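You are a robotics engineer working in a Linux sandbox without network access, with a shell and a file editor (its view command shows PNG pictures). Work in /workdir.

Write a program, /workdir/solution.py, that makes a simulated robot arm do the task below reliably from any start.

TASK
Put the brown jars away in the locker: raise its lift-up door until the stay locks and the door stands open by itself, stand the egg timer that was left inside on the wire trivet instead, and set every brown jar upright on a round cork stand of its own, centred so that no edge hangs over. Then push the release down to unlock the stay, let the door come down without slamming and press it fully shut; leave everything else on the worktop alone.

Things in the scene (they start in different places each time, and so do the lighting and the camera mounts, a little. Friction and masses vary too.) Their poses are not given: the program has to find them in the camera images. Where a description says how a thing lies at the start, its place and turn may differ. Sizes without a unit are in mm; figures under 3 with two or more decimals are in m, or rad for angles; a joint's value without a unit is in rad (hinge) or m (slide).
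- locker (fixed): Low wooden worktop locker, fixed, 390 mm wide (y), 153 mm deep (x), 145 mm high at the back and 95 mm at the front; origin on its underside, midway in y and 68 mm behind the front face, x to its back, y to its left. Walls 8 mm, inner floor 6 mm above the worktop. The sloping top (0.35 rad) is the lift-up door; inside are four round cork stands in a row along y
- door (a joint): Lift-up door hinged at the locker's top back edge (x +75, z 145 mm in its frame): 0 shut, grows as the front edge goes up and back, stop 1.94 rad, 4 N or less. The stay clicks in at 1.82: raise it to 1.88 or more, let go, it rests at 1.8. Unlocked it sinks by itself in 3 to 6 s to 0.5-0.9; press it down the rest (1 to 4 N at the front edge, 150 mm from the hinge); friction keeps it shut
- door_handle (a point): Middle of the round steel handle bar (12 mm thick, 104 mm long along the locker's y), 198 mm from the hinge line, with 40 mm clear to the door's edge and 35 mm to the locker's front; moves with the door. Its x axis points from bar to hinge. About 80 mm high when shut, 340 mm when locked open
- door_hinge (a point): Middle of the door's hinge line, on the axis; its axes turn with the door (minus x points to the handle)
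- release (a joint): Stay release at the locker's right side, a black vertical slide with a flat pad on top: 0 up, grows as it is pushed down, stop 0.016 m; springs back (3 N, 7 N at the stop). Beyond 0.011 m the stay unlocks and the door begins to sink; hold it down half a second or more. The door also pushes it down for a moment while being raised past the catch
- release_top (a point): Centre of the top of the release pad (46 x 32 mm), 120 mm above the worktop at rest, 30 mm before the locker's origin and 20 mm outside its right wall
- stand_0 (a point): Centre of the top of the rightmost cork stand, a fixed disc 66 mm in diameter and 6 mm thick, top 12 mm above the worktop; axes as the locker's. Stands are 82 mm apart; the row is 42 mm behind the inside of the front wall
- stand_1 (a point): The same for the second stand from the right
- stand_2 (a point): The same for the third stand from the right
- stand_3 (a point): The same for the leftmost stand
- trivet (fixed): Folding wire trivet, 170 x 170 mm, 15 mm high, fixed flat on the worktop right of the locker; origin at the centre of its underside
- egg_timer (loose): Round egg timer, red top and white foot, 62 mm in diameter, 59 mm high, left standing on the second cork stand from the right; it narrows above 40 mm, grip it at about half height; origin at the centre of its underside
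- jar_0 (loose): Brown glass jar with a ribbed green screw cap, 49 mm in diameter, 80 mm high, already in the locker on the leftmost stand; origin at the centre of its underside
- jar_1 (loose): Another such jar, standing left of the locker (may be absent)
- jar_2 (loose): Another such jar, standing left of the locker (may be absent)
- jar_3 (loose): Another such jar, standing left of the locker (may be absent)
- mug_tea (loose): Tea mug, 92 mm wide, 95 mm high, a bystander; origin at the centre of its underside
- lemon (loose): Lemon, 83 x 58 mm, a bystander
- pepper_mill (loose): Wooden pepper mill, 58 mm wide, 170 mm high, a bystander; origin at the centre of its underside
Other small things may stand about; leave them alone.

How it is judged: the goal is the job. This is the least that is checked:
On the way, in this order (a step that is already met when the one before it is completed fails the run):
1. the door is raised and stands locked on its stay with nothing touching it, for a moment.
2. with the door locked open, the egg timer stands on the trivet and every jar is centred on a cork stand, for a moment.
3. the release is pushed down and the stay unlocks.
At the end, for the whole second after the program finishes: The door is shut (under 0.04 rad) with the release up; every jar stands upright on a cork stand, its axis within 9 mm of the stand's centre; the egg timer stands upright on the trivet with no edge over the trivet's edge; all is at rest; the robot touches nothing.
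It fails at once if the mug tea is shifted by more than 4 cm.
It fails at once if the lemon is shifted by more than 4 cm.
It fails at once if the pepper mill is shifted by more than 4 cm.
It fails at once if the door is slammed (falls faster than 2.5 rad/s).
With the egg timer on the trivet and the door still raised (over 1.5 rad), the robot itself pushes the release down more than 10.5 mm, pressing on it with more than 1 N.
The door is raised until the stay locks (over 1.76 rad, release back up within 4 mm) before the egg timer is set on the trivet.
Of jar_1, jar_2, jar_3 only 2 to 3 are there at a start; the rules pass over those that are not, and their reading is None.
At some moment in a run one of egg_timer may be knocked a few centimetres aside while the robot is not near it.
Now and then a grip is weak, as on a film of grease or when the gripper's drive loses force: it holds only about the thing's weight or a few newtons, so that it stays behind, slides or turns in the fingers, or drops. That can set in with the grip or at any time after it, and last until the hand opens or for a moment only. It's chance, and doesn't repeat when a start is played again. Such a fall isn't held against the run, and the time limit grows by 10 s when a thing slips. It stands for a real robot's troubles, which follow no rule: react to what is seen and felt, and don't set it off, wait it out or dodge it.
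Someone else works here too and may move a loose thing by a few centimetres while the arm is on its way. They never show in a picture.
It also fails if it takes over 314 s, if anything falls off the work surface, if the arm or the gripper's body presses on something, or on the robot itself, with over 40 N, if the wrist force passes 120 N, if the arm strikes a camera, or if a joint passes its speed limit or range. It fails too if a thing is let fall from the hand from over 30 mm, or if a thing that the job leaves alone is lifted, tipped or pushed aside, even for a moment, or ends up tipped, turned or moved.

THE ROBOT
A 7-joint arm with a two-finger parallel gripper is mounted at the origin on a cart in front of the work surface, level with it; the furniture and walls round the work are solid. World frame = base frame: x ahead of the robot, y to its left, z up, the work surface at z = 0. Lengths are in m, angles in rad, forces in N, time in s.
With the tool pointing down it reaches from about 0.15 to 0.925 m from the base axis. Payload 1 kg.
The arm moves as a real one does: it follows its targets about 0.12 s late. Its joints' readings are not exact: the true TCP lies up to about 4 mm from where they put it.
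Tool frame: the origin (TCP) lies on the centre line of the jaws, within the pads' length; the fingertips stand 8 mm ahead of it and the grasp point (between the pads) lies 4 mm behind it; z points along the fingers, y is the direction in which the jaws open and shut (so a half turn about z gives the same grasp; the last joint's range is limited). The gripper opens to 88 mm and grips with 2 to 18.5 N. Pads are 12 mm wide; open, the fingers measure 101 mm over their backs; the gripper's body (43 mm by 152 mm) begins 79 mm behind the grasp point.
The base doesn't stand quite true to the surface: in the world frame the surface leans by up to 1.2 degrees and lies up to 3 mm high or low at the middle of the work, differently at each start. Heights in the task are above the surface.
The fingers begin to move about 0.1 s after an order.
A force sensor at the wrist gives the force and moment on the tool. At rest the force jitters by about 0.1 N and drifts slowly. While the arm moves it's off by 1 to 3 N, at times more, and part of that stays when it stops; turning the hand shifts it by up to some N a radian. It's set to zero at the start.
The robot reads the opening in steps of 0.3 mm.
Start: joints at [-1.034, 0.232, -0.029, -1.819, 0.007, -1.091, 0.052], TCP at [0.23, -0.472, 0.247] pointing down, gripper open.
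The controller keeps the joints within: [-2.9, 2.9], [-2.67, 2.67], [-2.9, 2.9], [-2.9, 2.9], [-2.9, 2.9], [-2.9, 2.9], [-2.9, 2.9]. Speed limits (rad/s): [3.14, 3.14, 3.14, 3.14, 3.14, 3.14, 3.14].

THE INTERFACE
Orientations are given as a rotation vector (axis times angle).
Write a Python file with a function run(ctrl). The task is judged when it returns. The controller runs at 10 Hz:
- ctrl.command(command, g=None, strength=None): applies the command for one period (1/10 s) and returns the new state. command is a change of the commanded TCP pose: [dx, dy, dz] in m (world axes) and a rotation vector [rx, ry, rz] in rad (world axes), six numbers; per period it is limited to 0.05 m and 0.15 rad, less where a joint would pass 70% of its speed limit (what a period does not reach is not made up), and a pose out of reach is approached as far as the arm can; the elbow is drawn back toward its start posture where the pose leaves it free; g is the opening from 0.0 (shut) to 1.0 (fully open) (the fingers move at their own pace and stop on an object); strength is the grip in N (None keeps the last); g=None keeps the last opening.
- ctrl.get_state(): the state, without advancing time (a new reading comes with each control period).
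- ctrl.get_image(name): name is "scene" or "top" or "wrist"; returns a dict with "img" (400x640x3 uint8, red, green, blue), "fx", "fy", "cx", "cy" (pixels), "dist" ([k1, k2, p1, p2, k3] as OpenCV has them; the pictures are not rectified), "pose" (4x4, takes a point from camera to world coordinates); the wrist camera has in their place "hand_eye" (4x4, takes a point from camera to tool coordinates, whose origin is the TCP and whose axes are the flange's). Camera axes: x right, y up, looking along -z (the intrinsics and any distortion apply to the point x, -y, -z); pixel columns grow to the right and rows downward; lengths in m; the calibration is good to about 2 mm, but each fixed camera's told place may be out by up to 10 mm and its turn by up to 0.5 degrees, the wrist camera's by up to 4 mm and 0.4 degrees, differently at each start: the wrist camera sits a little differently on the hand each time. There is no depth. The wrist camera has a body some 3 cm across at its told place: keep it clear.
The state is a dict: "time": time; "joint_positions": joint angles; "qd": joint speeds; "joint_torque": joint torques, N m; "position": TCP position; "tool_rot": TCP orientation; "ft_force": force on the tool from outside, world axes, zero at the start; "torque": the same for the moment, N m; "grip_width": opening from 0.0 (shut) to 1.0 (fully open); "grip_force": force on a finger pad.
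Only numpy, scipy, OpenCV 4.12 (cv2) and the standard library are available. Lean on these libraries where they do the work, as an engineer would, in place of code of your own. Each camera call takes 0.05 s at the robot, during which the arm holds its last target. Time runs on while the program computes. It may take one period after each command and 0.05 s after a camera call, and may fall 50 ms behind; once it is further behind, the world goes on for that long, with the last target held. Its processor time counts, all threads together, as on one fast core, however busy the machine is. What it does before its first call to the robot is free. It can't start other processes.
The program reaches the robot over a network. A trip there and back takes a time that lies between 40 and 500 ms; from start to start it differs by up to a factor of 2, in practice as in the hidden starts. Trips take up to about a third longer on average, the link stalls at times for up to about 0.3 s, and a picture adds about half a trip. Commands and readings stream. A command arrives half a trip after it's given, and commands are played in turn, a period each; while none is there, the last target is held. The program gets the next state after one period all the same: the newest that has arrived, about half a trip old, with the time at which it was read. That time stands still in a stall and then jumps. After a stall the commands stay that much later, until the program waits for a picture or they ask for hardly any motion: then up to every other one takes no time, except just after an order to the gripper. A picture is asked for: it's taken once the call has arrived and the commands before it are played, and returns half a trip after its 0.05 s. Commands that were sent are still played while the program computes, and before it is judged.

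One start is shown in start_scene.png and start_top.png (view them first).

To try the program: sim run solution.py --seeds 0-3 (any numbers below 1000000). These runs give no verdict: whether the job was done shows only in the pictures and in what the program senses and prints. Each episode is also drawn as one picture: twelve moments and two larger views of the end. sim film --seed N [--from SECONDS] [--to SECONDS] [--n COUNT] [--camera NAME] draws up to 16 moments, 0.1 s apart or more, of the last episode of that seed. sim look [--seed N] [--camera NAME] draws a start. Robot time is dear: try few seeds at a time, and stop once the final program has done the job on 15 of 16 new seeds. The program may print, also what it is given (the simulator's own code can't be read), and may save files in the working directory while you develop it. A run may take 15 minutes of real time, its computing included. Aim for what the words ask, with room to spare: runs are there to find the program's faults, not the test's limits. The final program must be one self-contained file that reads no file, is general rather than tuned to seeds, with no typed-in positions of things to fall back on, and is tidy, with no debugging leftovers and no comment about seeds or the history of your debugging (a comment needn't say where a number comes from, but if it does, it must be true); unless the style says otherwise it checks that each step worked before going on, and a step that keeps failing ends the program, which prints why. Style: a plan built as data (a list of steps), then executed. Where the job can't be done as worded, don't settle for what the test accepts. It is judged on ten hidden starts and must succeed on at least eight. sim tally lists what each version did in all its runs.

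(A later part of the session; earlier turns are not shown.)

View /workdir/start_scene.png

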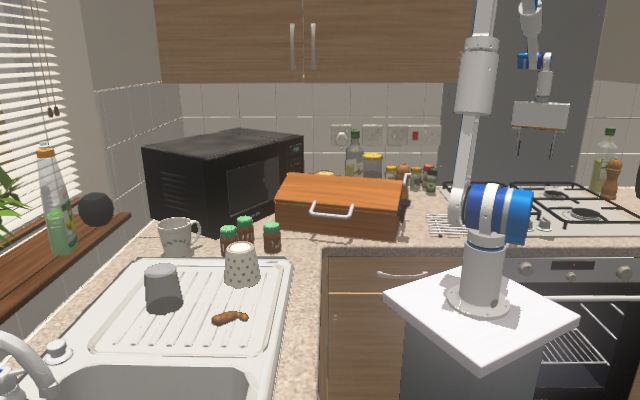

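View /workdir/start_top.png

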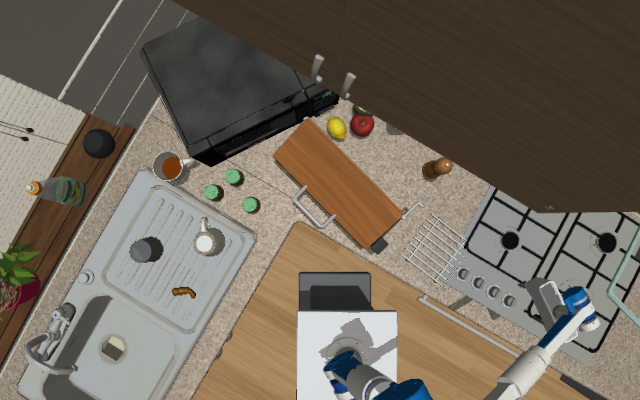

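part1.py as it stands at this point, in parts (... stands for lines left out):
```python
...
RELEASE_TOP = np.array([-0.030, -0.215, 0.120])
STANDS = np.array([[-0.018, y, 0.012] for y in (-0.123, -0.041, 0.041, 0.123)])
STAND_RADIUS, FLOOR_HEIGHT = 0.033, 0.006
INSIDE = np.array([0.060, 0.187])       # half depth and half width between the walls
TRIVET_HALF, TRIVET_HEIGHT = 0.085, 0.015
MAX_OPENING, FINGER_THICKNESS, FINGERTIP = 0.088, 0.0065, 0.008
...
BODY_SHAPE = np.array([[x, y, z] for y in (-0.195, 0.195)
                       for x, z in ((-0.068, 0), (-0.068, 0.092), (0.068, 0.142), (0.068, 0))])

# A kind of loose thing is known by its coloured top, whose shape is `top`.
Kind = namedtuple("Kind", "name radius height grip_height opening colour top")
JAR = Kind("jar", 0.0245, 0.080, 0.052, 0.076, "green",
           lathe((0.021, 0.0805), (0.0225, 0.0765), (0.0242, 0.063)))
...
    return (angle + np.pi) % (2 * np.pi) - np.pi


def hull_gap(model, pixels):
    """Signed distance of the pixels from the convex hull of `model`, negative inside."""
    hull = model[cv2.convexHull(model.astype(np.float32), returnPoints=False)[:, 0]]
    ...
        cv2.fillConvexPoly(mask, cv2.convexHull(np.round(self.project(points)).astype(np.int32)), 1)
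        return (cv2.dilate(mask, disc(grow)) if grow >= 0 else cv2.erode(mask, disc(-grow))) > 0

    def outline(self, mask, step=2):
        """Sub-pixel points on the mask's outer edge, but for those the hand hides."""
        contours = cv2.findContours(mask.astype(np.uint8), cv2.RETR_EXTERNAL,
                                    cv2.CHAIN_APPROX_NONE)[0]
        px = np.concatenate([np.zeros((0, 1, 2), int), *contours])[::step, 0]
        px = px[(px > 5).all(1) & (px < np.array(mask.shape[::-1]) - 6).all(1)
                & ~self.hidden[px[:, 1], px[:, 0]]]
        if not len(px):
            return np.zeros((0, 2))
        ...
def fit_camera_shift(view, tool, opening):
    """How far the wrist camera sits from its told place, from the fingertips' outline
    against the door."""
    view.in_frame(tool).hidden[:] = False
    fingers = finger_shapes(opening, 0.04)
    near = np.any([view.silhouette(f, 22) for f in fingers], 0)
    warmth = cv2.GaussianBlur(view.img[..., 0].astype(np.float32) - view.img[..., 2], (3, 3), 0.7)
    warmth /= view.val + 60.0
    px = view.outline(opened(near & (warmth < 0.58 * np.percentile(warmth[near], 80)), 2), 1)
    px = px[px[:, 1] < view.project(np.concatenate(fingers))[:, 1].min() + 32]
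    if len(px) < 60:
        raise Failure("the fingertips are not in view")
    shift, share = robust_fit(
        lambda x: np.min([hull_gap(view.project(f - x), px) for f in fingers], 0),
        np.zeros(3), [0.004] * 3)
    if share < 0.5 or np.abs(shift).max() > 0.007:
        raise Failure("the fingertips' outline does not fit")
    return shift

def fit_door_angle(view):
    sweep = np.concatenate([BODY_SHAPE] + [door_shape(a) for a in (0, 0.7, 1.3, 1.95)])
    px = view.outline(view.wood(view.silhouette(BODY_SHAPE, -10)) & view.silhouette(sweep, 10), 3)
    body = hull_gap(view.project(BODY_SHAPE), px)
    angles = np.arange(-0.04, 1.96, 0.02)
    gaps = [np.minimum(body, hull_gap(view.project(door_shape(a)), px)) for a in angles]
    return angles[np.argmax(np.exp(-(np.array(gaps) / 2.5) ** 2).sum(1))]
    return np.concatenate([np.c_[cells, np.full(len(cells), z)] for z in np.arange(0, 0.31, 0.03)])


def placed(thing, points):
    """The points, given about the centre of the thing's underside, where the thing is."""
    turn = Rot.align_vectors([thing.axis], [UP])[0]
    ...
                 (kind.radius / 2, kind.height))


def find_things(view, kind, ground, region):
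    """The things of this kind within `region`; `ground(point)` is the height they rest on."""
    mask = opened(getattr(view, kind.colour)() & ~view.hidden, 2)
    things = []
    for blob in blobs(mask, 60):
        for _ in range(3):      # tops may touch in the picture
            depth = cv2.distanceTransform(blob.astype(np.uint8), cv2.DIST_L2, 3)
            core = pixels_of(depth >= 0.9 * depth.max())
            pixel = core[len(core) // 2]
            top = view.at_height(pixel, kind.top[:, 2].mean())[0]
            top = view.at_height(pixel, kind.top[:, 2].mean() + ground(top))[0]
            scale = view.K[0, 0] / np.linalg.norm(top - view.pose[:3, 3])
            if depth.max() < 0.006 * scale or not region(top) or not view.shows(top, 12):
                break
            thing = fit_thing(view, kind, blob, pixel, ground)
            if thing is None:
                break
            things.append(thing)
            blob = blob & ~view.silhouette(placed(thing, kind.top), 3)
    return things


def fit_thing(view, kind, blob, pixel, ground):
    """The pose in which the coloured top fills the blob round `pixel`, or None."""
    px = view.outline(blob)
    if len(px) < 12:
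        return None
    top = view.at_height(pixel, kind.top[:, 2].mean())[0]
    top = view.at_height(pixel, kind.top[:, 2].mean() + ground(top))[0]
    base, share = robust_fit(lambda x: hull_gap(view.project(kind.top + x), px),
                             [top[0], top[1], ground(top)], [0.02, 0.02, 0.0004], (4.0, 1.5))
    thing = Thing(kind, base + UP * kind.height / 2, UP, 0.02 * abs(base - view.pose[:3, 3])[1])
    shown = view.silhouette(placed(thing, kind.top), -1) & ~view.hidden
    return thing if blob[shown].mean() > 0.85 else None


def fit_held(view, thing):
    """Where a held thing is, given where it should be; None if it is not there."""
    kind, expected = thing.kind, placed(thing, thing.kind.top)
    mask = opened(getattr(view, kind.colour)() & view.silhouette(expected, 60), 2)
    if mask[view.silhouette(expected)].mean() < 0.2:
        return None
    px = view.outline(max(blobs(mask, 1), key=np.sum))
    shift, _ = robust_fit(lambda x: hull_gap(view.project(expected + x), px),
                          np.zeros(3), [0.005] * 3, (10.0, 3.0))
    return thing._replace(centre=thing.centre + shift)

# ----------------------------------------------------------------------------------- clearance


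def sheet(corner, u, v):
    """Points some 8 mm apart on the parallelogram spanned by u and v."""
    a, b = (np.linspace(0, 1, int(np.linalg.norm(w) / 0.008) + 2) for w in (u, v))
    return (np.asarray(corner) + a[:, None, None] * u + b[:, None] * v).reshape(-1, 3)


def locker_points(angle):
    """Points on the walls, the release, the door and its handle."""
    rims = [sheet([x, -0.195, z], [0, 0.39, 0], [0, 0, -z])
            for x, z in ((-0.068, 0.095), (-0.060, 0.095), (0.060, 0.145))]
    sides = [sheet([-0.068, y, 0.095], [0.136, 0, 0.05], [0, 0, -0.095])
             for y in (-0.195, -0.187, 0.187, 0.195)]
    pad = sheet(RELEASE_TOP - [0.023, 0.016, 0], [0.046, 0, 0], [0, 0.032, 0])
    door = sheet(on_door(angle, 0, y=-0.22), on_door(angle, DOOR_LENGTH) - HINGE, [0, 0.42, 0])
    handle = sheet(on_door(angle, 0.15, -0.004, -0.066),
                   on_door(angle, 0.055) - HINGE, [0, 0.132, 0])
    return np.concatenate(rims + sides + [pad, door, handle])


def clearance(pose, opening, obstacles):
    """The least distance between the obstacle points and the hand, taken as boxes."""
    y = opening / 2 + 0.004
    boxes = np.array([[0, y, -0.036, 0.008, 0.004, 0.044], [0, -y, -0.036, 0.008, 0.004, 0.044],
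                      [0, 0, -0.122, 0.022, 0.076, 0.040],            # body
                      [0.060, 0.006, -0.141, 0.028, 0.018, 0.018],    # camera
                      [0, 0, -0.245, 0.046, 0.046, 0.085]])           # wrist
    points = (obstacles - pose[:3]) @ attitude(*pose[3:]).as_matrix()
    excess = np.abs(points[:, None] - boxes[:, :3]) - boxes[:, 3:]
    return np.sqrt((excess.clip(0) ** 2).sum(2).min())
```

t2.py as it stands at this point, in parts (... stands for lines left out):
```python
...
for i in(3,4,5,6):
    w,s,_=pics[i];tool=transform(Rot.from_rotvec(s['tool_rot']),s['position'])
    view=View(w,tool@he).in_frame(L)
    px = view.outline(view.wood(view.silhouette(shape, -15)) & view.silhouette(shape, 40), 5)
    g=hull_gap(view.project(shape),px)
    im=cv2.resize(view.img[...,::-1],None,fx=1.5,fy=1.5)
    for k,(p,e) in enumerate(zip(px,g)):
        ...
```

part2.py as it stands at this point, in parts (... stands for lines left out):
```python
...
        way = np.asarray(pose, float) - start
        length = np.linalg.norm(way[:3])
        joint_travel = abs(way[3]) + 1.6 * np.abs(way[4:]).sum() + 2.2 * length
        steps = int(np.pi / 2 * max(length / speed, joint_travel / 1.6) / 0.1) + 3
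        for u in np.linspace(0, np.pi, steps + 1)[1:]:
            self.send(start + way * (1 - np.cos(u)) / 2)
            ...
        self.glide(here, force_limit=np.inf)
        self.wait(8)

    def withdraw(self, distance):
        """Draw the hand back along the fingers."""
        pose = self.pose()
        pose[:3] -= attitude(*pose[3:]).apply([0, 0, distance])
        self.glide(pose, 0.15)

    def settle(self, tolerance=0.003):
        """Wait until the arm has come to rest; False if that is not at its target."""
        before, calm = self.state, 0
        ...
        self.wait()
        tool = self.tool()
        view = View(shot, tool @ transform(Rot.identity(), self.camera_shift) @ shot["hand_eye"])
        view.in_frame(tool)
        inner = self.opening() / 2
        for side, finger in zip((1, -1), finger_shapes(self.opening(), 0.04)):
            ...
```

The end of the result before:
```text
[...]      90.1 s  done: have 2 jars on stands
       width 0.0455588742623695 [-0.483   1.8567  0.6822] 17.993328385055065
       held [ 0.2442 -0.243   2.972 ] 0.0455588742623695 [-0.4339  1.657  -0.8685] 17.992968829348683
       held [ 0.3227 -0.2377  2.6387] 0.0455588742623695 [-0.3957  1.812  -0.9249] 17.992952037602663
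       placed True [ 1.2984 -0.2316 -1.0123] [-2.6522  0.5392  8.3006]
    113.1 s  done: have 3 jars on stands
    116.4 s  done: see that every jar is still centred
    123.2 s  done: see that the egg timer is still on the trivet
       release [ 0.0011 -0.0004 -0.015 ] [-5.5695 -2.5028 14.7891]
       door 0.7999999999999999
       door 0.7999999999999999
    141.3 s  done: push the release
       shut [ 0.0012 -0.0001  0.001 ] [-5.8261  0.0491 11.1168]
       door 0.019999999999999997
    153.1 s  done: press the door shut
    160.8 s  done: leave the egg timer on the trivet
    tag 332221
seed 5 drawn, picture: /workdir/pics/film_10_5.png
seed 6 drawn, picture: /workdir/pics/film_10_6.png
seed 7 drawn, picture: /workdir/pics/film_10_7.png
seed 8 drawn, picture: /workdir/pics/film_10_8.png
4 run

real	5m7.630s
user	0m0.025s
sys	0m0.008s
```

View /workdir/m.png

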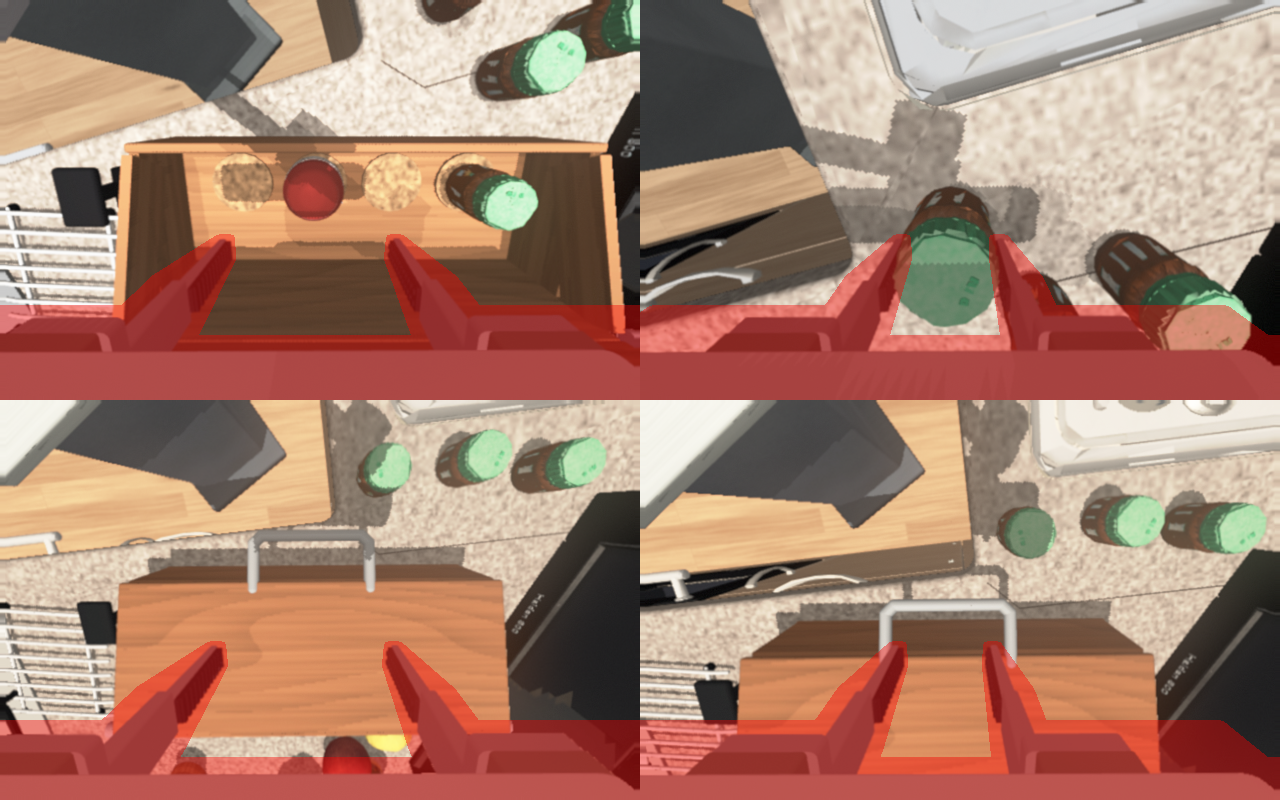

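```bash
cd /workdir; sed -n 1,24p o1.txt; grep -A8 "done: raise" o1.txt | tail -30; python - <<'E'
import subprocess,cv2,numpy as np
o=[]
for t,ids in(('249812','[5,7,7,7]'),('510625','[7,8,9,10]'),('328423','[7,8,9,10]'),('332221','[7,8,9,10]')):
    subprocess.run(['python','show.py',t,ids,'4']);o.append(cv2.imread('m.png'))
cv2.imwrite('m.png',np.vstack(o))
E
```

View /workdir/m.png

```text
seed 5: ran (43.54 s, 0.49 s of it while the program computed)
  peaks (forces smoothed over 0.04 s; joint_speed as a share of its limit): {'wrist_N': 9.19, 'joint_speed': 0.69}; upsets: ['egg_timer knocked at 22.8 s']
  printed:
      3.3 s  done: measure the trivet
       shift [-0.0022  0.0001  0.0004] L [ 0.5219  0.0692 -0.0019] [ 0.0189  0.0003 -0.6309] trivet [ 0.0755 -0.3615  0.015 ]
     14.1 s  done: measure the locker
       give [0.0019 0.0017 0.0003] 9.288401286756917 [-0.154   4.3976 -1.4318]
       door 1.82
       door 1.82
     36.4 s  done: raise the door until it locks
       grasp [-0.018  -0.041   0.038   3.1416  0.      0.    ] 0.02239202725656872
       obs 38.7 [('j', [-15.4, 122.6, 52.2]), ('e', [48.4, -1.9, 35.2])]
     39.5 s  not done: stand the egg timer on the trivet: there is no room to grasp the egg timer
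     40.4 s  not done: stand the egg timer on the trivet: there is no room to grasp the egg timer
     41.3 s  not done: stand the egg timer on the trivet: there is no room to grasp the egg timer
     42.2 s  not done: stand the egg timer on the trivet: there is no room to grasp the egg timer
    Stopped: could not stand the egg timer on the trivet in 4 tries: there is no room to grasp the egg timer
    tag 249812
seed 6: ran (180.41 s, 0.57 s of it while the program computed)
  peaks (forces smoothed over 0.04 s; joint_speed as a share of its limit): {'wrist_N': 17.09, 'joint_speed': 0.69}; upsets: ['egg_timer knocked at 8.6 s']
  printed:
      3.3 s  done: measure the trivet
       shift [ 0.0009 -0.0002  0.0051] L [0.5372 0.0437 0.0016] [-0.003   0.014  -0.6626] trivet [ 0.044  -0.3465  0.015 ]
     14.1 s  done: measure the locker
--
     36.4 s  done: raise the door until it locks
       grasp [-0.018  -0.041   0.038   3.1416  0.      0.    ] 0.02239202725656872
       obs 38.7 [('j', [-14.4, 122.1, 52.4]), ('e', [-25.2, 2.9, 35.8])]
       grasp [-0.0252  0.0029  0.0323  3.1416  0.      0.    ] 0.023194359356015874
       obs 41.5 [('j', [-16.1, 120.5, 53.2]), ('e', [-25.5, 1.6, 36.6])]
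       width 0.06019092147072174 [ 0.5706 -1.1232  0.7421] 17.98577204036974
       held [-6.9506 -1.0591  6.3326] 0.06019092147072174 [ 0.616  -1.2993 -1.5158] 17.96836881528236
       held [ 3.7786 -0.2306 -5.1298] 0.06019092147072174 [ 0.6137  0.0391 -1.3043] 17.967669570103908
       placed True [ 1.5456 -0.4484  0.9703] [-0.2924 -0.0834  3.4481]
--
     36.3 s  done: raise the door until it locks
       grasp [-0.018  -0.041   0.038   3.1416  0.      0.    ] 0.026467817058593343
       obs 38.5 [('j', [-14.7, 124.0, 52.7]), ('e', [-25.0, -45.5, 41.3])]
       grasp [-0.025  -0.0455  0.0378  3.1416  0.      0.    ] 0.0269643132874684
       obs 40.5 [('j', [-15.3, 121.1, 52.4]), ('e', [-25.7, -46.0, 40.8])]
       width 0.06019092147072174 [-0.5873 -1.3266  1.7988] 17.998805073439144
       held [-6.846  -1.1706  8.0303] 0.06019092147072174 [ 0.0193 -0.9716 -1.3   ] 17.997072602647677
       held [ 0.7576 -0.488  -0.5982] 0.06019092147072174 [ 0.4431 -0.5182 -1.2027] 17.99654953489153
       placed True [ 0.9288 -0.3455 -1.5327] [-2.0841 -0.5794  9.1097]
--
     36.8 s  done: raise the door until it locks
       grasp [-0.018  -0.041   0.038   3.1416  0.      0.    ] 0.02239202725656872
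       obs 39.0 [('j', [-18.5, 124.3, 52.4]), ('e', [-14.9, 0.9, 36.0])]
       grasp [-0.0149  0.0009  0.0325  3.1416  0.      0.    ] 0.01928769934001441
       obs 42.0 [('j', [-19.9, 122.5, 52.5]), ('e', [-16.4, -0.7, 38.1])]
       width 0.059858374943259185 [-0.5218  1.786   0.6006] 18.00080307928056
       held [ 2.1589 -0.3775 -2.9049] 0.059858374943259185 [-0.5373  2.1906 -1.3203] 17.996081373526067
       held [ 2.1095 -0.3113 -2.8926] 0.059858374943259185 [-0.7981  0.5488 -1.0577] 17.99598092044448
       placed True [ 1.2166 -0.4903  2.7068] [-2.1094  0.932   6.4979]
```

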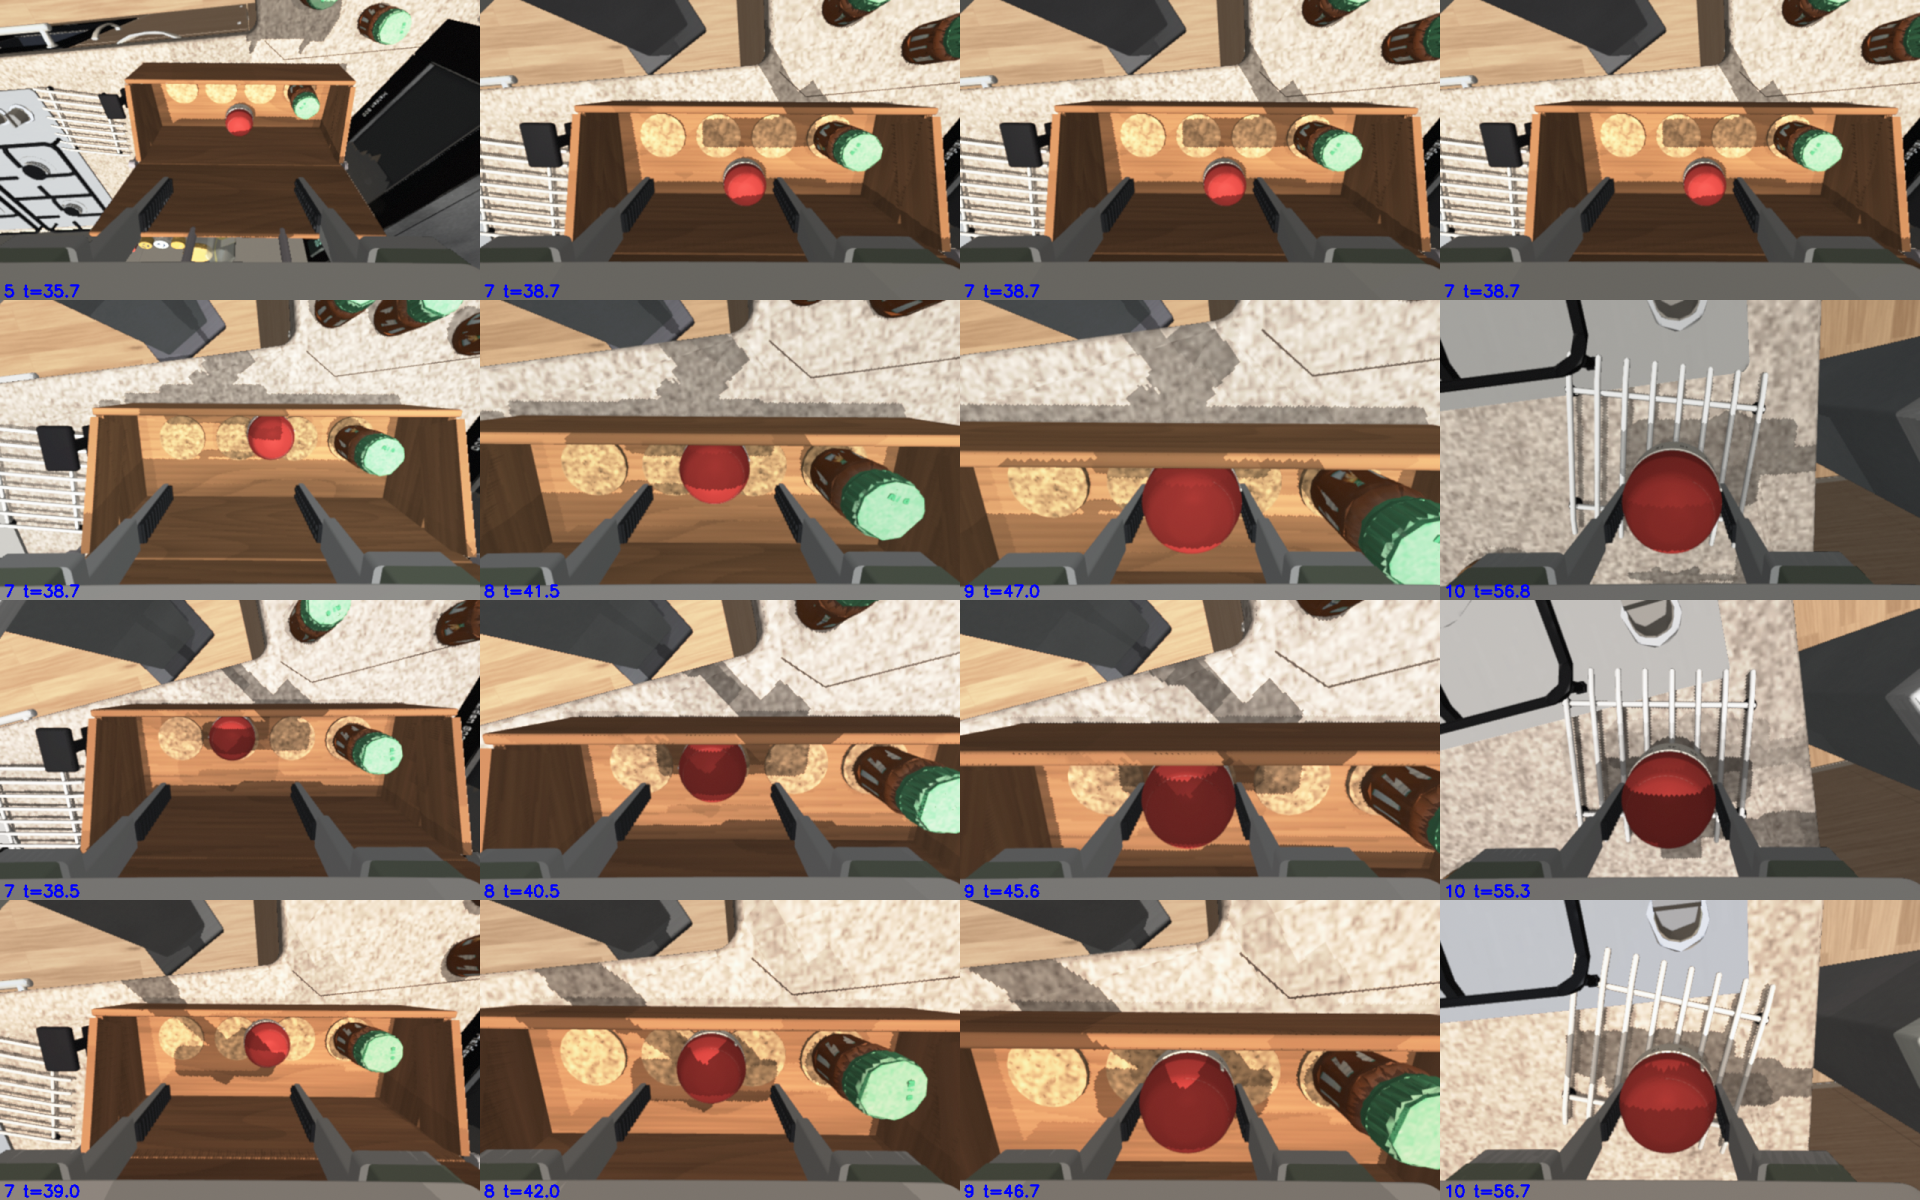

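```bash
cd /workdir; python - <<'E'
s=open('part1.py').read()
s=s.replace('''INSIDE = np.array([0.060, 0.187])       # half depth and half width between the walls''','''FRONT_WALL, BACK_WALL, SIDE_WALL = -0.060, 0.077, 0.187     # their inner faces''')
s=s.replace("np.abs(shift).max() > 0.007","np.abs(shift).max() > 0.009")
s=s.replace("((-0.068, 0.095), (-0.060, 0.095), (0.060, 0.145))]","((-0.068, 0.095), (FRONT_WALL, 0.095), (BACK_WALL, 0.145))]")
s=s.replace("[0.136, 0, 0.05]","[0.143, 0, 0.05]").replace("(-0.195, -0.187, 0.187, 0.195)","(-0.195, -SIDE_WALL, SIDE_WALL, 0.195)")
s=s.replace('''
# A kind of loose''','''FRONT_WALL_SHAPE = box((-0.068, FRONT_WALL), (-0.195, 0.195), (0, 0.095))

# A kind of loose''')
s=s.replace('''def hull_gap(''','''def apart(a, b):
    return np.linalg.norm(a[:2] - b[:2])


def in_locker(point):
    return FRONT_WALL < point[0] < BACK_WALL and abs(point[1]) < SIDE_WALL


def raised(pose, height):
    return pose + np.r_[0, 0, height, 0, 0, 0]


def at_height(pose, z):
    return raised(pose, z - pose[2])


def drawn_back(pose, distance):
    """The pose moved back along the fingers."""
    return pose - np.r_[attitude(*pose[3:]).apply([0, 0, distance]), 0, 0, 0]


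def is_lying(thing):
    return thing.axis[2] < 0.8


def heading(thing):
    return np.arctan2(thing.axis[1], thing.axis[0])


def placed(thing, points):
    """The points, given about the centre of the thing's underside, where the thing is."""
    turn = Rot.align_vectors([thing.axis], [UP])[0]
    return turn.apply(points - UP * thing.kind.height / 2) + thing.centre


def solid(kind):
    return lathe(*[(kind.radius, z) for z in np.linspace(0, kind.height, 7)],
                 (kind.radius / 2, kind.height))


def hull_gap(''')
s=s.replace('''    def outline(self, mask, step=2):
        """Sub-pixel points on the mask's outer edge, but for those the hand hides."""
''','''    def hiding(self, point):
        """The pixels in which a thing at `point` may be covered."""
        if in_locker(point) and self.pose[0, 3] < FRONT_WALL:
            return self.hidden | self.silhouette(FRONT_WALL_SHAPE, 5)
        return self.hidden

    def outline(self, mask, hidden, step=2):
        """Sub-pixel points on the mask's outer edge, but for the hidden ones."""
''').replace("& ~self.hidden[px[:, 1], px[:, 0]]]","& ~hidden[px[:, 1], px[:, 0]]]")
s=s.replace("""        px = view.outline(view.wood(view.silhouette(shape, -15)) & view.silhouette(shape, 40), 5)
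""","""        wood = view.wood(view.silhouette(shape, -15)) & view.silhouette(shape, 40)
        px = view.outline(wood, view.hidden, 5)
""")
s=s.replace("""    px = view.outline(opened(near & (warmth < 0.58 * np.percentile(warmth[near], 80)), 2), 1)
""","""    grey = opened(near & (warmth < 0.58 * np.percentile(warmth[near], 80)), 2)
    px = view.outline(grey, np.zeros_like(grey), 1)
""").replace("view.in_frame(tool).hidden[:] = False","view.in_frame(tool)")
s=s.replace("""    px = view.outline(view.wood(view.silhouette(BODY_SHAPE, -10)) & view.silhouette(sweep, 10), 3)
""","""    wood = view.wood(view.silhouette(BODY_SHAPE, -10)) & view.silhouette(sweep, 10)
    px = view.outline(wood, view.hidden, 3)
""").replace("np.arange(-0.04, 1.96, 0.02)","np.arange(-0.05, 1.96, 0.01)")
a=s.rindex("def placed(thing");b=s.index("# ----------------------------------------------------------------------------------- clearance")
s=s[:a]+'''def find_things(view, kind, ground, region):
    """The things of this kind within `region`; `ground(point)` is the height they rest on."""
    things = []
    for blob in blobs(opened(getattr(view, kind.colour)() & ~view.hidden, 2), 60):
        for _ in range(3):      # tops may touch in the picture
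            depth = cv2.distanceTransform(blob.astype(np.uint8), cv2.DIST_L2, 3)
            core = pixels_of(depth >= 0.9 * depth.max())
            pixel = core[len(core) // 2]
            top = view.at_height(pixel, kind.top[:, 2].mean())[0]
            scale = view.K[0, 0] / np.linalg.norm(top - view.pose[:3, 3])
            if depth.max() < 0.005 * scale or not region(top) or not view.shows(top, 12):
                break
            thing = fit_thing(view, kind, blob, pixel, ground)
            if thing is None:
                break
            things.append(thing)
            blob = blob & ~view.silhouette(placed(thing, kind.top), 4)
    return things


def fit_thing(view, kind, blob, pixel, ground):
    """The standing or lying thing whose coloured top fills the blob round `pixel`, or None."""
    middle = kind.top[:, 2].min() / 2 + kind.top[:, 2].max() / 2

    def top_at(height):
        return view.at_height(pixel, height + ground(view.at_height(pixel, height)[0]))[0]

    hidden = view.hiding(top_at(middle))
    px = view.outline(blob, hidden)
    if len(px) < 12:
        return None

    def fit(build, start, spread):
        """The fitted thing, the share of its top that is filled, and its overlap with the blob."""
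        x, _ = robust_fit(lambda x: hull_gap(view.project(placed(build(x), kind.top)), px),
                          start, spread, (4.0, 1.5))
        thing = build(x)._replace(doubt=0.02 * abs(x[1] - view.pose[1, 3]))
        core, whole = (view.silhouette(placed(thing, kind.top), g) & ~hidden for g in (-1, 0))
        return (thing, (blob & core).sum() / (core.sum() + 1),
                (blob & whole).sum() / ((blob & ~hidden | whole).sum() + 1))

    def standing(x):
        return Thing(kind, x - UP * (middle - kind.height / 2), UP)

    def lying(x):
        axis = np.array([np.cos(x[3]), np.sin(x[3]), 0])
        return Thing(kind, x[:3] - axis * (middle - kind.height / 2), axis)

    thing, filled, overlap = fit(standing, top_at(middle), [0.02, 0.02, 0.0004])
    if filled > 0.93:
        return thing
    if (view.silhouette(placed(thing, kind.top)) & hidden).sum() < 0.3 * blob.sum():
        fits = [fit(lying, [*top_at(kind.radius), turn], [0.02, 0.02, 0.001, 0.6])
                for turn in np.arange(6) * np.pi / 3]
        best = max(fits, key=lambda f: f[2] + body_shown(view, f[0]))
        if best[2] > max(0.7, overlap + 0.05):
            return best[0]
    return thing if filled > 0.85 else None


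def body_shown(view, thing):
    """The share of the thing's part below the top that has the right colour."""
    kind = thing.kind
    body = view.silhouette(placed(thing, lathe((kind.radius, 0), (kind.radius, kind.top[:, 2].min()))))
    r, g, _ = view.img[body & ~view.silhouette(placed(thing, kind.top))].T.astype(float)
    return np.sum(r > 1.55 * g if kind is JAR else r < 1.07 * g) / (r.size + 1)


def fit_held(view, thing):
    """Where a held thing is, given where it should be."""
    expected = placed(thing, thing.kind.top)
    mask = opened(getattr(view, thing.kind.colour)() & view.silhouette(expected, 60), 2)
    inside = view.silhouette(expected)
    blob = max(blobs(mask, 1), key=lambda b: b[inside].sum(), default=mask)
    px = view.outline(blob, view.hiding(thing.centre))
    if len(px) < 20:
        return thing
    shift, _ = robust_fit(lambda x: hull_gap(view.project(expected + x), px),
                          np.zeros(3), [0.005] * 3, (10.0, 3.0))
    return thing._replace(centre=thing.centre + shift)

'''+s[b:]
s=s.replace('''                      [0, 0, -0.245, 0.046, 0.046, 0.085]])           # wrist''','''                      [0, 0, -0.195, 0.032, 0.032, 0.035],            # flange
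                      [0, 0, -0.280, 0.052, 0.052, 0.050]])           # wrist''')
open('part1.py','w').write(s)

s=open('part2.py').read()
a=s.index("    def withdraw(");b=s.index("    def settle(")
s=s[:a]+s[b:]
s=s.replace("joint_travel / 1.6","joint_travel / 1.5")
open('part2.py','w').write(s)

s=open('part3.py').read()
a=s.index("def raised(");b=s.index("class Job")
s=s[:a]+s[b:]
s=s.replace("np.array([-0.04, -0.32, 0, 2.3, 0, 0])     # the way round the door's right edge","np.array([0, -0.30, 0, 2.55, 0, 0])        # the way round the door's right edge\nENTRY = np.array([-0.03, 0.06, 0, FRONT, 0, 0])     # the way in over the low front wall\nSTEEP = 0.92                            # lean of the grasp with which a lying thing is stood up")
s=s.replace("arm.withdraw(0.09)","arm.glide(drawn_back(arm.pose(), 0.09), 0.15)")
s=s.replace('''        turn = (LEFT, 0, -0.7)
        return np.r_[handle_at(angle) + attitude(*turn).apply([0, 0, 0.006 - back]), turn]''','''        return drawn_back(np.r_[handle_at(angle), LEFT, 0, -0.7], back - 0.006)''')
s=s.replace('''            on_stand = min(apart(point, stand) for stand in STANDS) < STAND_RADIUS
            return STANDS[0, 2] if on_stand else FLOOR_HEIGHT''','''            on_one = min(apart(point, stand) for stand in STANDS) < STAND_RADIUS
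            across_two = abs(point[0] - STANDS[0, 0]) < 0.018 and abs(point[1]) < STANDS[-1, 1]
            return STANDS[0, 2] if on_one or across_two else FLOOR_HEIGHT''')
s=s.replace("self.door, self.door_disturbed = 0.0, False","self.door, self.door_disturbed = 0.0, False\n        self.errand = None      # the arguments of `place` while a thing is in the hand")
s=s.replace("and jar.axis[2] > 0.99), None)","and not is_lying(jar)), None)")
s=s.replace('''                if max(2 * old.doubt, apart(seen[i].centre, old.centre) - 0.002) < seen[i].doubt:''','''                if max(2 * old.doubt, np.linalg.norm(seen[i].centre - old.centre) - 0.002) < seen[i].doubt:''')
a=s.index("    def obstacles(");b=s.index("    # ---- moving about")
s=s[:a]+'''    def others(self, thing):
        return [t for t in self.things
                if t.kind is not thing.kind or apart(t.centre, thing.centre) > 0.02]

    def obstacles(self, but, near):
        others = [placed(t, solid(t.kind)) for t in self.others(but)]
        points = np.concatenate([locker_points(self.door), self.walls, *others])
        return points[np.linalg.norm(points[:, :2] - near[:2], axis=1) < 0.25]

    def room_at(self, spot, thing):
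        """How far the other things are from `spot`."""
        return min([np.linalg.norm((placed(t, solid(t.kind)) - spot)[:, :2], axis=1).min()
                    for t in self.others(thing)], default=1.0)

'''+s[b:]
a=s.index("    def recover(");b=s.index("    # ---- the locker and its door")
s=s[:a]+'''    def recover(self):
        """After a failed try: rise, and deliver what is still in the hand."""
        arm = self.arm
        arm.wait(8)
        arm.target = arm.tool()
        if arm.pose()[2] < TRAVEL_HEIGHT - 0.01:
            arm.glide(self.hover(arm.pose()), 0.1)
        if self.errand:
            self.place(*self.errand)

    @staticmethod
    def hover(pose):
        """The pose at travel height from which the hand comes down to `pose`."""
        return at_height(drawn_back(pose, np.clip(TRAVEL_HEIGHT - pose[2], 0, 0.15)), TRAVEL_HEIGHT)

'''+s[b:]
a=s.index("    def choose_grasp(");b=s.index("    def search(")
s=s[:a]+'''    def choose_grasp(self, thing, steep):
        """The grasp that keeps the hand clearest of everything else. A lying thing is gripped
        across its axis: from above, or, if `steep`, from the side of its top."""
        kind, middle = thing.kind, self.arm.outward(thing.centre)
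        point = thing.centre + thing.axis * (kind.grip_height - kind.height / 2)
        liked = RIGHT if point[1] < -0.2 else FRONT
        if steep:
            turns = [(heading(thing) + np.pi, -STEEP, 0)]
        elif is_lying(thing):
            point = thing.centre
            turns = product(heading(thing) + np.array([0, np.pi]), (0, -0.2, 0.2, -0.4, 0.4),
                            (0, -0.15, 0.15, -0.3, 0.3))
        else:
            turns = product(liked + np.radians(np.arange(0, 360, 15)), (0, 0.12, 0.25, 0.38), [0])
        obstacles, best = self.obstacles(thing, point), (-np.inf, 0, None)
        for yaw, lean, roll in turns:
            pose = np.r_[point, middle + wrap(yaw - middle), lean, roll]
            cost = 0.002 * abs(pose[3] - liked) + 0.015 * (abs(lean) + abs(roll))
            if abs(pose[3] - middle) < 2.78 and 0.02 - cost > best[0]:
                room = min(clearance(drawn_back(pose, d), kind.opening, obstacles)
                           for d in (0, 0.04, 0.09, 0.15))
                best = max(best, (min(room, 0.02) - cost + (room < 0.002) * -1, room, pose),
                           key=lambda option: option[0])
        if best[1] < 0.002:
            raise Failure(f"there is no room to grasp the {kind.name}")
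        print('   grasp',best[2],best[1])#D
        return best[2]

    def pick(self, thing, steep=False):
        """Lift the thing; returns it in the tool's frame."""
        arm, kind, was_lying = self.arm, thing.kind, is_lying(thing)
        arm.grip(kind.opening, 18)
        self.travel(self.hover(self.choose_grasp(thing, steep)))
        thing = self.look_again(thing)
        for _ in range(3):
            if is_lying(thing) != was_lying:
                raise Failure(f"the {kind.name} does not lie as it seemed to")
            grasp = self.choose_grasp(thing, steep)
            if (apart(self.hover(grasp), self.hover(arm.pose())) > 0.015
                    or abs(grasp[3] - arm.pose()[3]) > 0.3):
                arm.glide(self.hover(arm.pose()))
                arm.glide(self.hover(grasp))
            arm.move(drawn_back(grasp, 0.056), 0.15)
            before, thing = thing, self.look_again(thing)
            if apart(before.centre, thing.centre) < 0.006 and before.axis @ thing.axis > 0.97:
                break
        else:
            raise Failure(f"the {kind.name} keeps moving")
        grasp[:2] += (thing.centre - before.centre)[:2]
        if arm.probe(grasp, 6, 0.006):
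            raise Failure(f"the fingers struck something beside the {kind.name}")
        arm.grip(0)
        arm.await_fingers()
        tool = attitude(*grasp[3:]).inv()
        held = Thing(kind, tool.apply(thing.centre - grasp[:3]), tool.apply(thing.axis))
        arm.move(drawn_back(grasp, 0.018), 0.08)
        found = self.check_held(held)
        if found is None or found.centre[2] - held.centre[2] > 0.010:
            self.let_go(kind)
            raise Failure(f"the {kind.name} stayed behind")
        self.things = self.others(thing)
        arm.glide(self.hover(grasp), 0.2)
        return held

    def check_held(self, held):
        """The held thing as it now sits in the hand, or None if the fingers are empty."""
        arm = self.arm
        if arm.opening() < held.kind.radius:
            return None
        view = arm.look()
        tool = np.linalg.inv(arm.frame) @ arm.tool()
        found = fit_held(view, held._replace(centre=apply(tool, held.centre),
                                             axis=tool[:3, :3] @ held.axis))
        print('   held',(apply(np.linalg.inv(tool), found.centre)-held.centre)*1000,round(arm.opening(),4),arm.force(),round(arm.state['grip_force'],1))#D
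        return held._replace(centre=apply(np.linalg.inv(tool), found.centre))

    def let_go(self, kind):
        self.arm.grip(kind.opening)
        self.arm.await_fingers()
        self.errand = None

    def place(self, held, spot, turn):
        """Carry the held thing to `spot` and set it down with the tool turned by `turn`."""
        arm, kind = self.arm, held.kind
        self.errand = (held, spot, turn)
        axis = attitude(*turn).apply(held.axis)
        centre = spot + UP * (kind.height / 2 if axis[2] > 0.8 else kind.radius)

        def pose_for(thing):
            return np.r_[centre - attitude(*turn).apply(thing.centre), turn]

        start = arm.pose()
        if start[4] < -0.5:
            arm.glide(np.r_[start[:4], 0, 0], 0.2)
        if (start[1] < -0.2) != (spot[1] < -0.2):
            arm.glide(at_height(CORNER, TRAVEL_HEIGHT), 0.2)
        elif in_locker(spot) and start[0] < FRONT_WALL and start[1] > 0:
            arm.glide(at_height(ENTRY, TRAVEL_HEIGHT), 0.2)
        arm.move(at_height(pose_for(held), TRAVEL_HEIGHT), 0.2)
        held = self.check_held(held)
        if held is not None:
            goal = pose_for(held)
            arm.move(raised(goal, 0.008), 0.15)
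            hit=arm.probe(raised(goal, -0.010), 3, 0.0018)
            print('   placed',hit,(arm.position()-goal[:3])*1000,arm.force())#D
        lost = arm.opening() < kind.radius
        self.let_go(kind)
        arm.move(self.hover(arm.pose()), 0.2)
        self.observe()
        if lost:
            raise Failure(f"the {kind.name} slipped from the fingers")

    def stand_on(self, thing, spot, yaw):
        """Move the thing to `spot`, upright. A lying thing is first laid out in the open, so that
        the hand can lean far enough over it to turn it a quarter turn."""
        if not is_lying(thing):
            held = self.pick(thing)
            return self.place(held, spot, (yaw, *self.arm.pose()[4:]))
        if thing.kind is TIMER:
            bench, towards = self.trivet, RIGHT
        else:
            bench = max((np.array([-0.14, y, 0]) for y in (0.15, 0.11, 0.19)),
                        key=lambda point: min(self.room_at(point, thing), 0.1))
            towards = self.arm.outward(bench) + 2.15
        if apart(thing.centre, bench) > 0.05 or abs(wrap(heading(thing) - towards)) > 0.4:
            held = self.pick(thing)
            turned, lean, roll = self.arm.pose()[3:]
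            middle = self.arm.outward(bench)
            turned = middle + wrap(turned + towards - heading(thing) - middle)
            self.place(held, bench, (turned, lean, roll))
            thing = self.nearest(thing._replace(centre=bench), self.things)
            if not is_lying(thing):
                return self.stand_on(thing, spot, yaw)
        return self.place(self.pick(thing, steep=True), spot, (yaw, np.pi / 2 - STEEP, 0))

'''+s[b:]
a=s.index("    def look_again(");b=s.index("    def stand_of(")
s=s[:a]+'''    @staticmethod
    def nearest(thing, among):
        close = [t for t in among if t.kind is thing.kind and apart(t.centre, thing.centre) < 0.08]
        if not close:
            raise Failure(f"the {thing.kind.name} is not where it was")
        return min(close, key=lambda t: apart(t.centre, thing.centre))

    def look_again(self, thing):
        return self.nearest(thing, self.observe())

'''+s[b:]
a=s.index("    def move_timer(");b=s.index("    def jars_are_away(")
s=s[:a]+'''    def measure_trivet(self):
        self.arm.grip(MAX_OPENING)
        self.arm.move(np.r_[self.trivet[:2], 0.2, RIGHT, 0, 0], 0.3)
        self.trivet = find_trivet(self.arm.look(), self.trivet, 0.035)

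    def move_timer(self):
        self.search(TIMER, 1)
        if not self.timer_is_placed():
            self.stand_on(self.known(TIMER)[0], self.trivet, RIGHT)

    def timer_is_placed(self):
        return any(apart(timer.centre, self.trivet) < ON_TRIVET and not is_lying(timer)
                   for timer in self.known(TIMER))

    def timer_is_still_placed(self):
        self.travel(np.r_[self.trivet[:2], TRAVEL_HEIGHT, RIGHT, 0, 0])
        self.observe()
        return self.timer_is_placed()

    def put_jar_away(self, count):
        """Unless `count` jars are on stands, move one there: standing ones before lying ones,
        and those astray in the locker first."""
        self.search(JAR, self.jar_count)
        if self.jars_are_away(count):
            return
        loose = [jar for jar in self.known(JAR) if self.stand_of(jar) is None]
        for jar in sorted(loose, key=lambda j: (is_lying(j), not in_locker(j.centre), j.centre[1])):
            free = [stand for stand in STANDS if self.room_at(stand, jar) > 0.046]
            if in_locker(jar.centre) and not is_lying(jar):
                free.sort(key=lambda stand: apart(stand, jar.centre))
            if free:
                return self.stand_on(jar, free[0], FRONT)
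        raise Failure("no stand is free")

'''+s[b:]
a=s.index("def make_plan(");b=s.index("def run(")
s=s[:a]+'''def make_plan(job):
    return [
        Step("measure the trivet", job.measure_trivet),
        Step("measure the locker", job.measure_locker),
        Step("raise the door until it locks", job.raise_door, job.door_is_locked),
        Step("stand the egg timer on the trivet", job.move_timer, job.timer_is_placed),
        *[Step(f"get {n} jars on stands", partial(job.put_jar_away, n), partial(job.jars_are_away, n))
          for n in range(2, job.jar_count + 1)],
        Step("keep every jar centred", partial(job.put_jar_away, job.jar_count), job.locker_is_stocked),
        Step("keep the egg timer on the trivet", job.move_timer, job.timer_is_still_placed),
        Step("unlock the stay", job.push_release, job.door_has_sunk),
        Step("press the door shut", job.press_door_shut, job.door_is_shut),
        Step("leave the egg timer on the trivet", job.move_timer, job.timer_is_still_placed),
    ]


def execute(job, step):
    for attempt in range(TRIES):
        try:
            if attempt:
                job.recover()
            step.action()
            if step.check():
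                print(f"{job.arm.state['time']:5.1f} s  done: {step.name}")
                return
            reason = "the check afterwards failed"
        except Failure as failure:
            reason = str(failure)
        print(f"{job.arm.state['time']:5.1f} s  not done: {step.name}: {reason}")
    raise Failure(f"could not {step.name} in {TRIES} tries: {reason}")


'''+s[b:]
s=s.replace("(t.kind.name[0],(t.centre*1000).round(1).tolist())","(t.kind.name[0]+('L%.2f'%heading(t) if is_lying(t) else ''),(t.centre*1000).round(1).tolist())")
s=s.replace('''        self.door = RAISED
        return self.measure_door() > LOCKED - 0.07''','''        self.door = 1.0
        return self.measure_door() > LOCKED - 0.07''')
s=s.replace('''            before, self.door = self.door, fit_door_angle(self.arm.look())''','''            before, self.door = self.door, fit_door_angle(self.arm.look())''')
s=s.replace("return self.measure_door() < 0.03","return self.measure_door() < 0.035")
open('part3.py','w').write(s)
E
cat > t6.py <<'E'
from o import *
import time
exec(open('part3.py').read())
for tag in sys.argv[1:]:
    log,pics,dbg=load(tag);j=Job(Fake(pics[0]));j.arm.frame=dbg['L'];j.arm.camera_shift=dbg['sh'];j.door=1.82
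    for i,p in enumerate(pics[5:],5):
        if p[2]['grip_width']<.8:continue
        j.arm.ctrl=Fake(p);t=time.time();print(i,end='');s=j.observe();t=time.time()-t
        if t>.3:print('slow',t)
        if i==7:
            t=time.time();j.choose_grasp(j.known(TIMER)[0],False);print(time.time()-t)
E
python t6.py 249812 510625 328423 332221 | cut -c1-200
```

```text
5   obs 35.7 [('j', [-143.8, 232.9, 40.3]), ('j', [-17.5, 122.8, 52.1]), ('e', [46.2, -1.5, 35.4])]
6   obs 36.4 [('j', [-143.5, 232.8, 40.3]), ('j', [-17.3, 122.6, 52.0]), ('e', [46.5, -1.8, 35.4])]
7   obs 38.7 [('j', [-15.4, 122.6, 52.2]), ('e', [48.4, -1.9, 35.2])]
   grasp [ 0.0465 -0.0018  0.0319  3.1416  0.25    0.    ] 0.02098053693330761
0.09163522720336914
5   obs 35.7 [('j', [-155.5, 266.9, 40.3]), ('j', [-15.7, 121.6, 52.0]), ('e', [-29.2, 2.1, 41.5])]
6   obs 36.4 [('j', [-155.2, 266.6, 40.3]), ('j', [-15.5, 121.3, 52.0]), ('e', [-29.0, 1.9, 41.5])]
7   obs 38.7 [('j', [-14.4, 122.1, 52.4]), ('e', [-27.1, 2.1, 41.6])]
   grasp [-0.029   0.0019  0.038   3.1416  0.      0.    ] 0.023024828883752645
0.009445905685424805
8   obs 41.5 [('j', [-16.1, 120.5, 53.2]), ('e', [-28.4, 1.8, 41.6])]
11   obs 63.3 [('e', [46.3, -345.7, 44.7])]
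12   obs 71.2 [('j', [-189.9, 79.0, 40.4]), ('j', [-180.0, 156.2, 40.0])]
13   obs 73.3 [('j', [-190.1, 79.0, 40.8]), ('jL-0.77', [-171.9, 196.9, 25.9])]
16   obs 89.5 [('j', [-16.2, -123.0, 52.0]), ('j', [-13.6, 121.0, 52.4]), ('e', [43.1, -347.7, 44.7])]
17   obs 92.3 [('j', [-181.6, 155.8, 40.3]), ('j', [-158.0, 263.6, 40.3]), ('j', [-41.0, 121.6, 52.0])]
18   obs 94.3 [('j', [-181.8, 155.9, 40.8]), ('j', [-158.4, 263.1, 40.8])]
21   obs 110.7 [('j', [-17.8, -123.5, 52.1]), ('j', [-16.9, -41.2, 51.9]), ('j', [-14.6, 121.8, 52.3]), ('e', [41.5, -347.9, 44.5])]
22   obs 113.5 [('j', [-19.4, 119.2, 52.1]), ('j', [-159.0, 264.0, 40.5])]
23   obs 115.4 [('j', [-159.3, 263.5, 40.6])]
26   obs 131.1 [('j', [-19.4, -123.6, 52.2]), ('j', [-18.6, -41.9, 52.1]), ('j', [-15.9, 40.9, 52.0]), ('j', [-15.6, 121.7, 52.1])]
27   obs 132.2 [('j', [-20.3, -123.0, 52.2]), ('j', [-19.7, -41.7, 52.1]), ('j', [-17.1, 40.6, 52.1]), ('j', [-16.7, 121.4, 52.1])]
28   obs 134.1 [('j', [-17.3, -123.3, 52.1]), ('j', [-16.9, -40.9, 52.1]), ('j', [-14.9, 41.6, 52.2]), ('j', [-14.6, 121.6, 52.4]), ('e', [42.2, -347.7, 44.6])]
29   obs 141.0 [('e', [46.0, -345.7, 44.6])]
30   obs 158.4 [('j', [-15.6, 122.0, 52.0]), ('jL0.06', [-12.2, -51.0, 30.2]), ('jL0.04', [-10.7, 45.4, 30.4])]
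slow 0.9938299655914307
31   obs 159.2 [('j', [-15.6, 121.8, 52.0]), ('jL0.05', [-12.6, -51.0, 30.3]), ('jL-0.02', [-10.2, 46.9, 30.3])]
slow 0.8658263683319092
32   obs 171.1 [('e', [40.2, -347.6, 44.4])]
33   obs 179.1 [('e', [46.1, -345.7, 44.7])]
5   obs 35.5 [('j', [-15.4, 123.1, 52.1]), ('e', [-26.8, -45.3, 41.5])]
6   obs 36.3 [('j', [-15.1, 123.1, 52.1]), ('e', [-26.4, -45.4, 41.5])]
7   obs 38.5 [('j', [-14.7, 124.0, 52.7]), ('e', [-25.3, -45.5, 41.5])]
   grasp [-0.0253 -0.0455  0.038   3.1416  0.      0.    ] 0.02372359579569152
0.01213526725769043
8   obs 40.5 [('j', [-15.3, 121.1, 52.4]), ('e', [-26.1, -46.0, 41.3])]
11   obs 61.9 [('e', [101.9, -364.1, 44.2])]
12   obs 69.3 [('j', [-172.0, 50.6, 40.3]), ('j', [-167.0, 244.4, 40.7]), ('j', [-47.9, 114.0, 52.0])]
13   obs 71.4 [('j', [-172.0, 50.8, 40.9])]
16   obs 87.7 [('j', [-16.5, -122.5, 52.0]), ('j', [-13.7, 123.7, 52.7]), ('e', [98.3, -364.1, 44.1])]
17   obs 90.8 [('j', [-168.8, 243.8, 40.5]), ('j', [-19.3, 121.3, 52.3])]
18   obs 92.7 [('j', [-169.0, 243.3, 41.6])]
21   obs 108.9 [('j', [-17.8, -122.8, 52.2]), ('j', [-14.7, -40.8, 52.1]), ('j', [-14.8, 123.6, 52.6]), ('e', [96.7, -363.3, 44.3])]
22   obs 110.4 [('j', [-19.9, -121.5, 52.3]), ('j', [-17.2, -41.0, 52.1]), ('j', [-16.2, 122.7, 52.2])]
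23   obs 112.3 [('j', [-17.6, -122.4, 52.0]), ('j', [-14.8, -40.3, 52.0]), ('j', [-15.1, 124.1, 52.7]), ('e', [97.4, -363.1, 44.1])]
24   obs 118.9 [('e', [102.1, -363.9, 44.3])]
25   obs 136.6 [('jL-1.48', [4.2, -118.7, 30.9]), ('j', [-15.2, 123.4, 52.0]), ('jL0.03', [-10.0, -49.4, 30.3]), ('e', [95.4, -362.2, 44.4])]
slow 0.48038697242736816
26   obs 137.4 [('jL-1.50', [4.3, -118.7, 30.9]), ('j', [-15.2, 123.3, 52.0]), ('jL0.09', [-10.1, -50.9, 30.3]), ('e', [95.3, -362.4, 44.4])]
slow 0.48389387130737305
27   obs 149.3 [('e', [95.6, -362.5, 44.4])]
28   obs 157.0 [('e', [101.5, -364.2, 44.2])]
5   obs 36.0 [('j', [-131.4, 271.0, 40.3]), ('j', [-20.4, 124.5, 52.1]), ('e', [-18.7, 1.1, 41.5])]
6   obs 36.8 [('j', [-131.4, 271.0, 40.3]), ('j', [-20.4, 124.5, 52.1]), ('e', [-18.7, 1.1, 41.5])]
7   obs 39.0 [('j', [-18.5, 124.3, 52.4]), ('e', [-16.1, 0.2, 41.4])]
   grasp [-0.0161  0.0002  0.0379  3.1416  0.12    0.    ] 0.02490553960601627
0.04683351516723633
8   obs 42.0 [('j', [-19.9, 122.5, 52.5]), ('e', [-17.5, -0.5, 41.1])]
11   obs 62.5 [('e', [63.6, -378.6, 44.8])]
12   obs 71.2 [('j', [-220.4, 274.1, 40.2]), ('j', [-27.5, 122.3, 51.8]), ('j', [-136.8, 282.5, 40.4])]
13   obs 73.1 [('j', [-219.8, 273.5, 40.4]), ('j', [-136.9, 281.6, 40.6])]
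16   obs 90.1 [('j', [-16.7, 123.8, 52.6]), ('j', [-14.0, -122.4, 52.2]), ('e', [59.7, -381.1, 44.7])]
17   obs 93.6 [('j', [-219.5, 271.5, 40.1]), ('j', [-45.9, 121.6, 52.0])]
18   obs 96.5 [('j', [-219.6, 271.0, 40.1])]
21   obs 113.1 [('j', [-16.2, -122.6, 52.0]), ('j', [-17.3, -40.5, 52.0]), ('j', [-18.8, 123.9, 52.3])]
22   obs 114.7 [('j', [-19.6, -121.4, 52.3]), ('j', [-20.8, -40.2, 52.0]), ('j', [-21.4, 123.6, 51.8])]
23   obs 116.4 [('j', [-16.4, -40.8, 52.0]), ('j', [-17.8, 123.2, 52.6]), ('j', [-15.4, -123.1, 52.0]), ('e', [58.2, -381.1, 44.6])]
24   obs 123.2 [('e', [63.3, -378.6, 44.7])]
25   obs 140.5 [('jL-1.31', [1.2, -117.0, 31.0]), ('j', [-20.4, 125.1, 52.0]), ('e', [55.6, -377.4, 44.4])]
slow 0.5403268337249756
26   obs 141.3 [('j', [-20.4, 124.9, 52.0]), ('jL-1.29', [0.5, -117.4, 31.0]), ('e', [55.7, -377.7, 44.4])]
slow 0.5506024360656738
27   obs 153.1 [('e', [55.6, -378.1, 44.4])]
28   obs 160.8 [('e', [63.3, -378.6, 44.8])]
```

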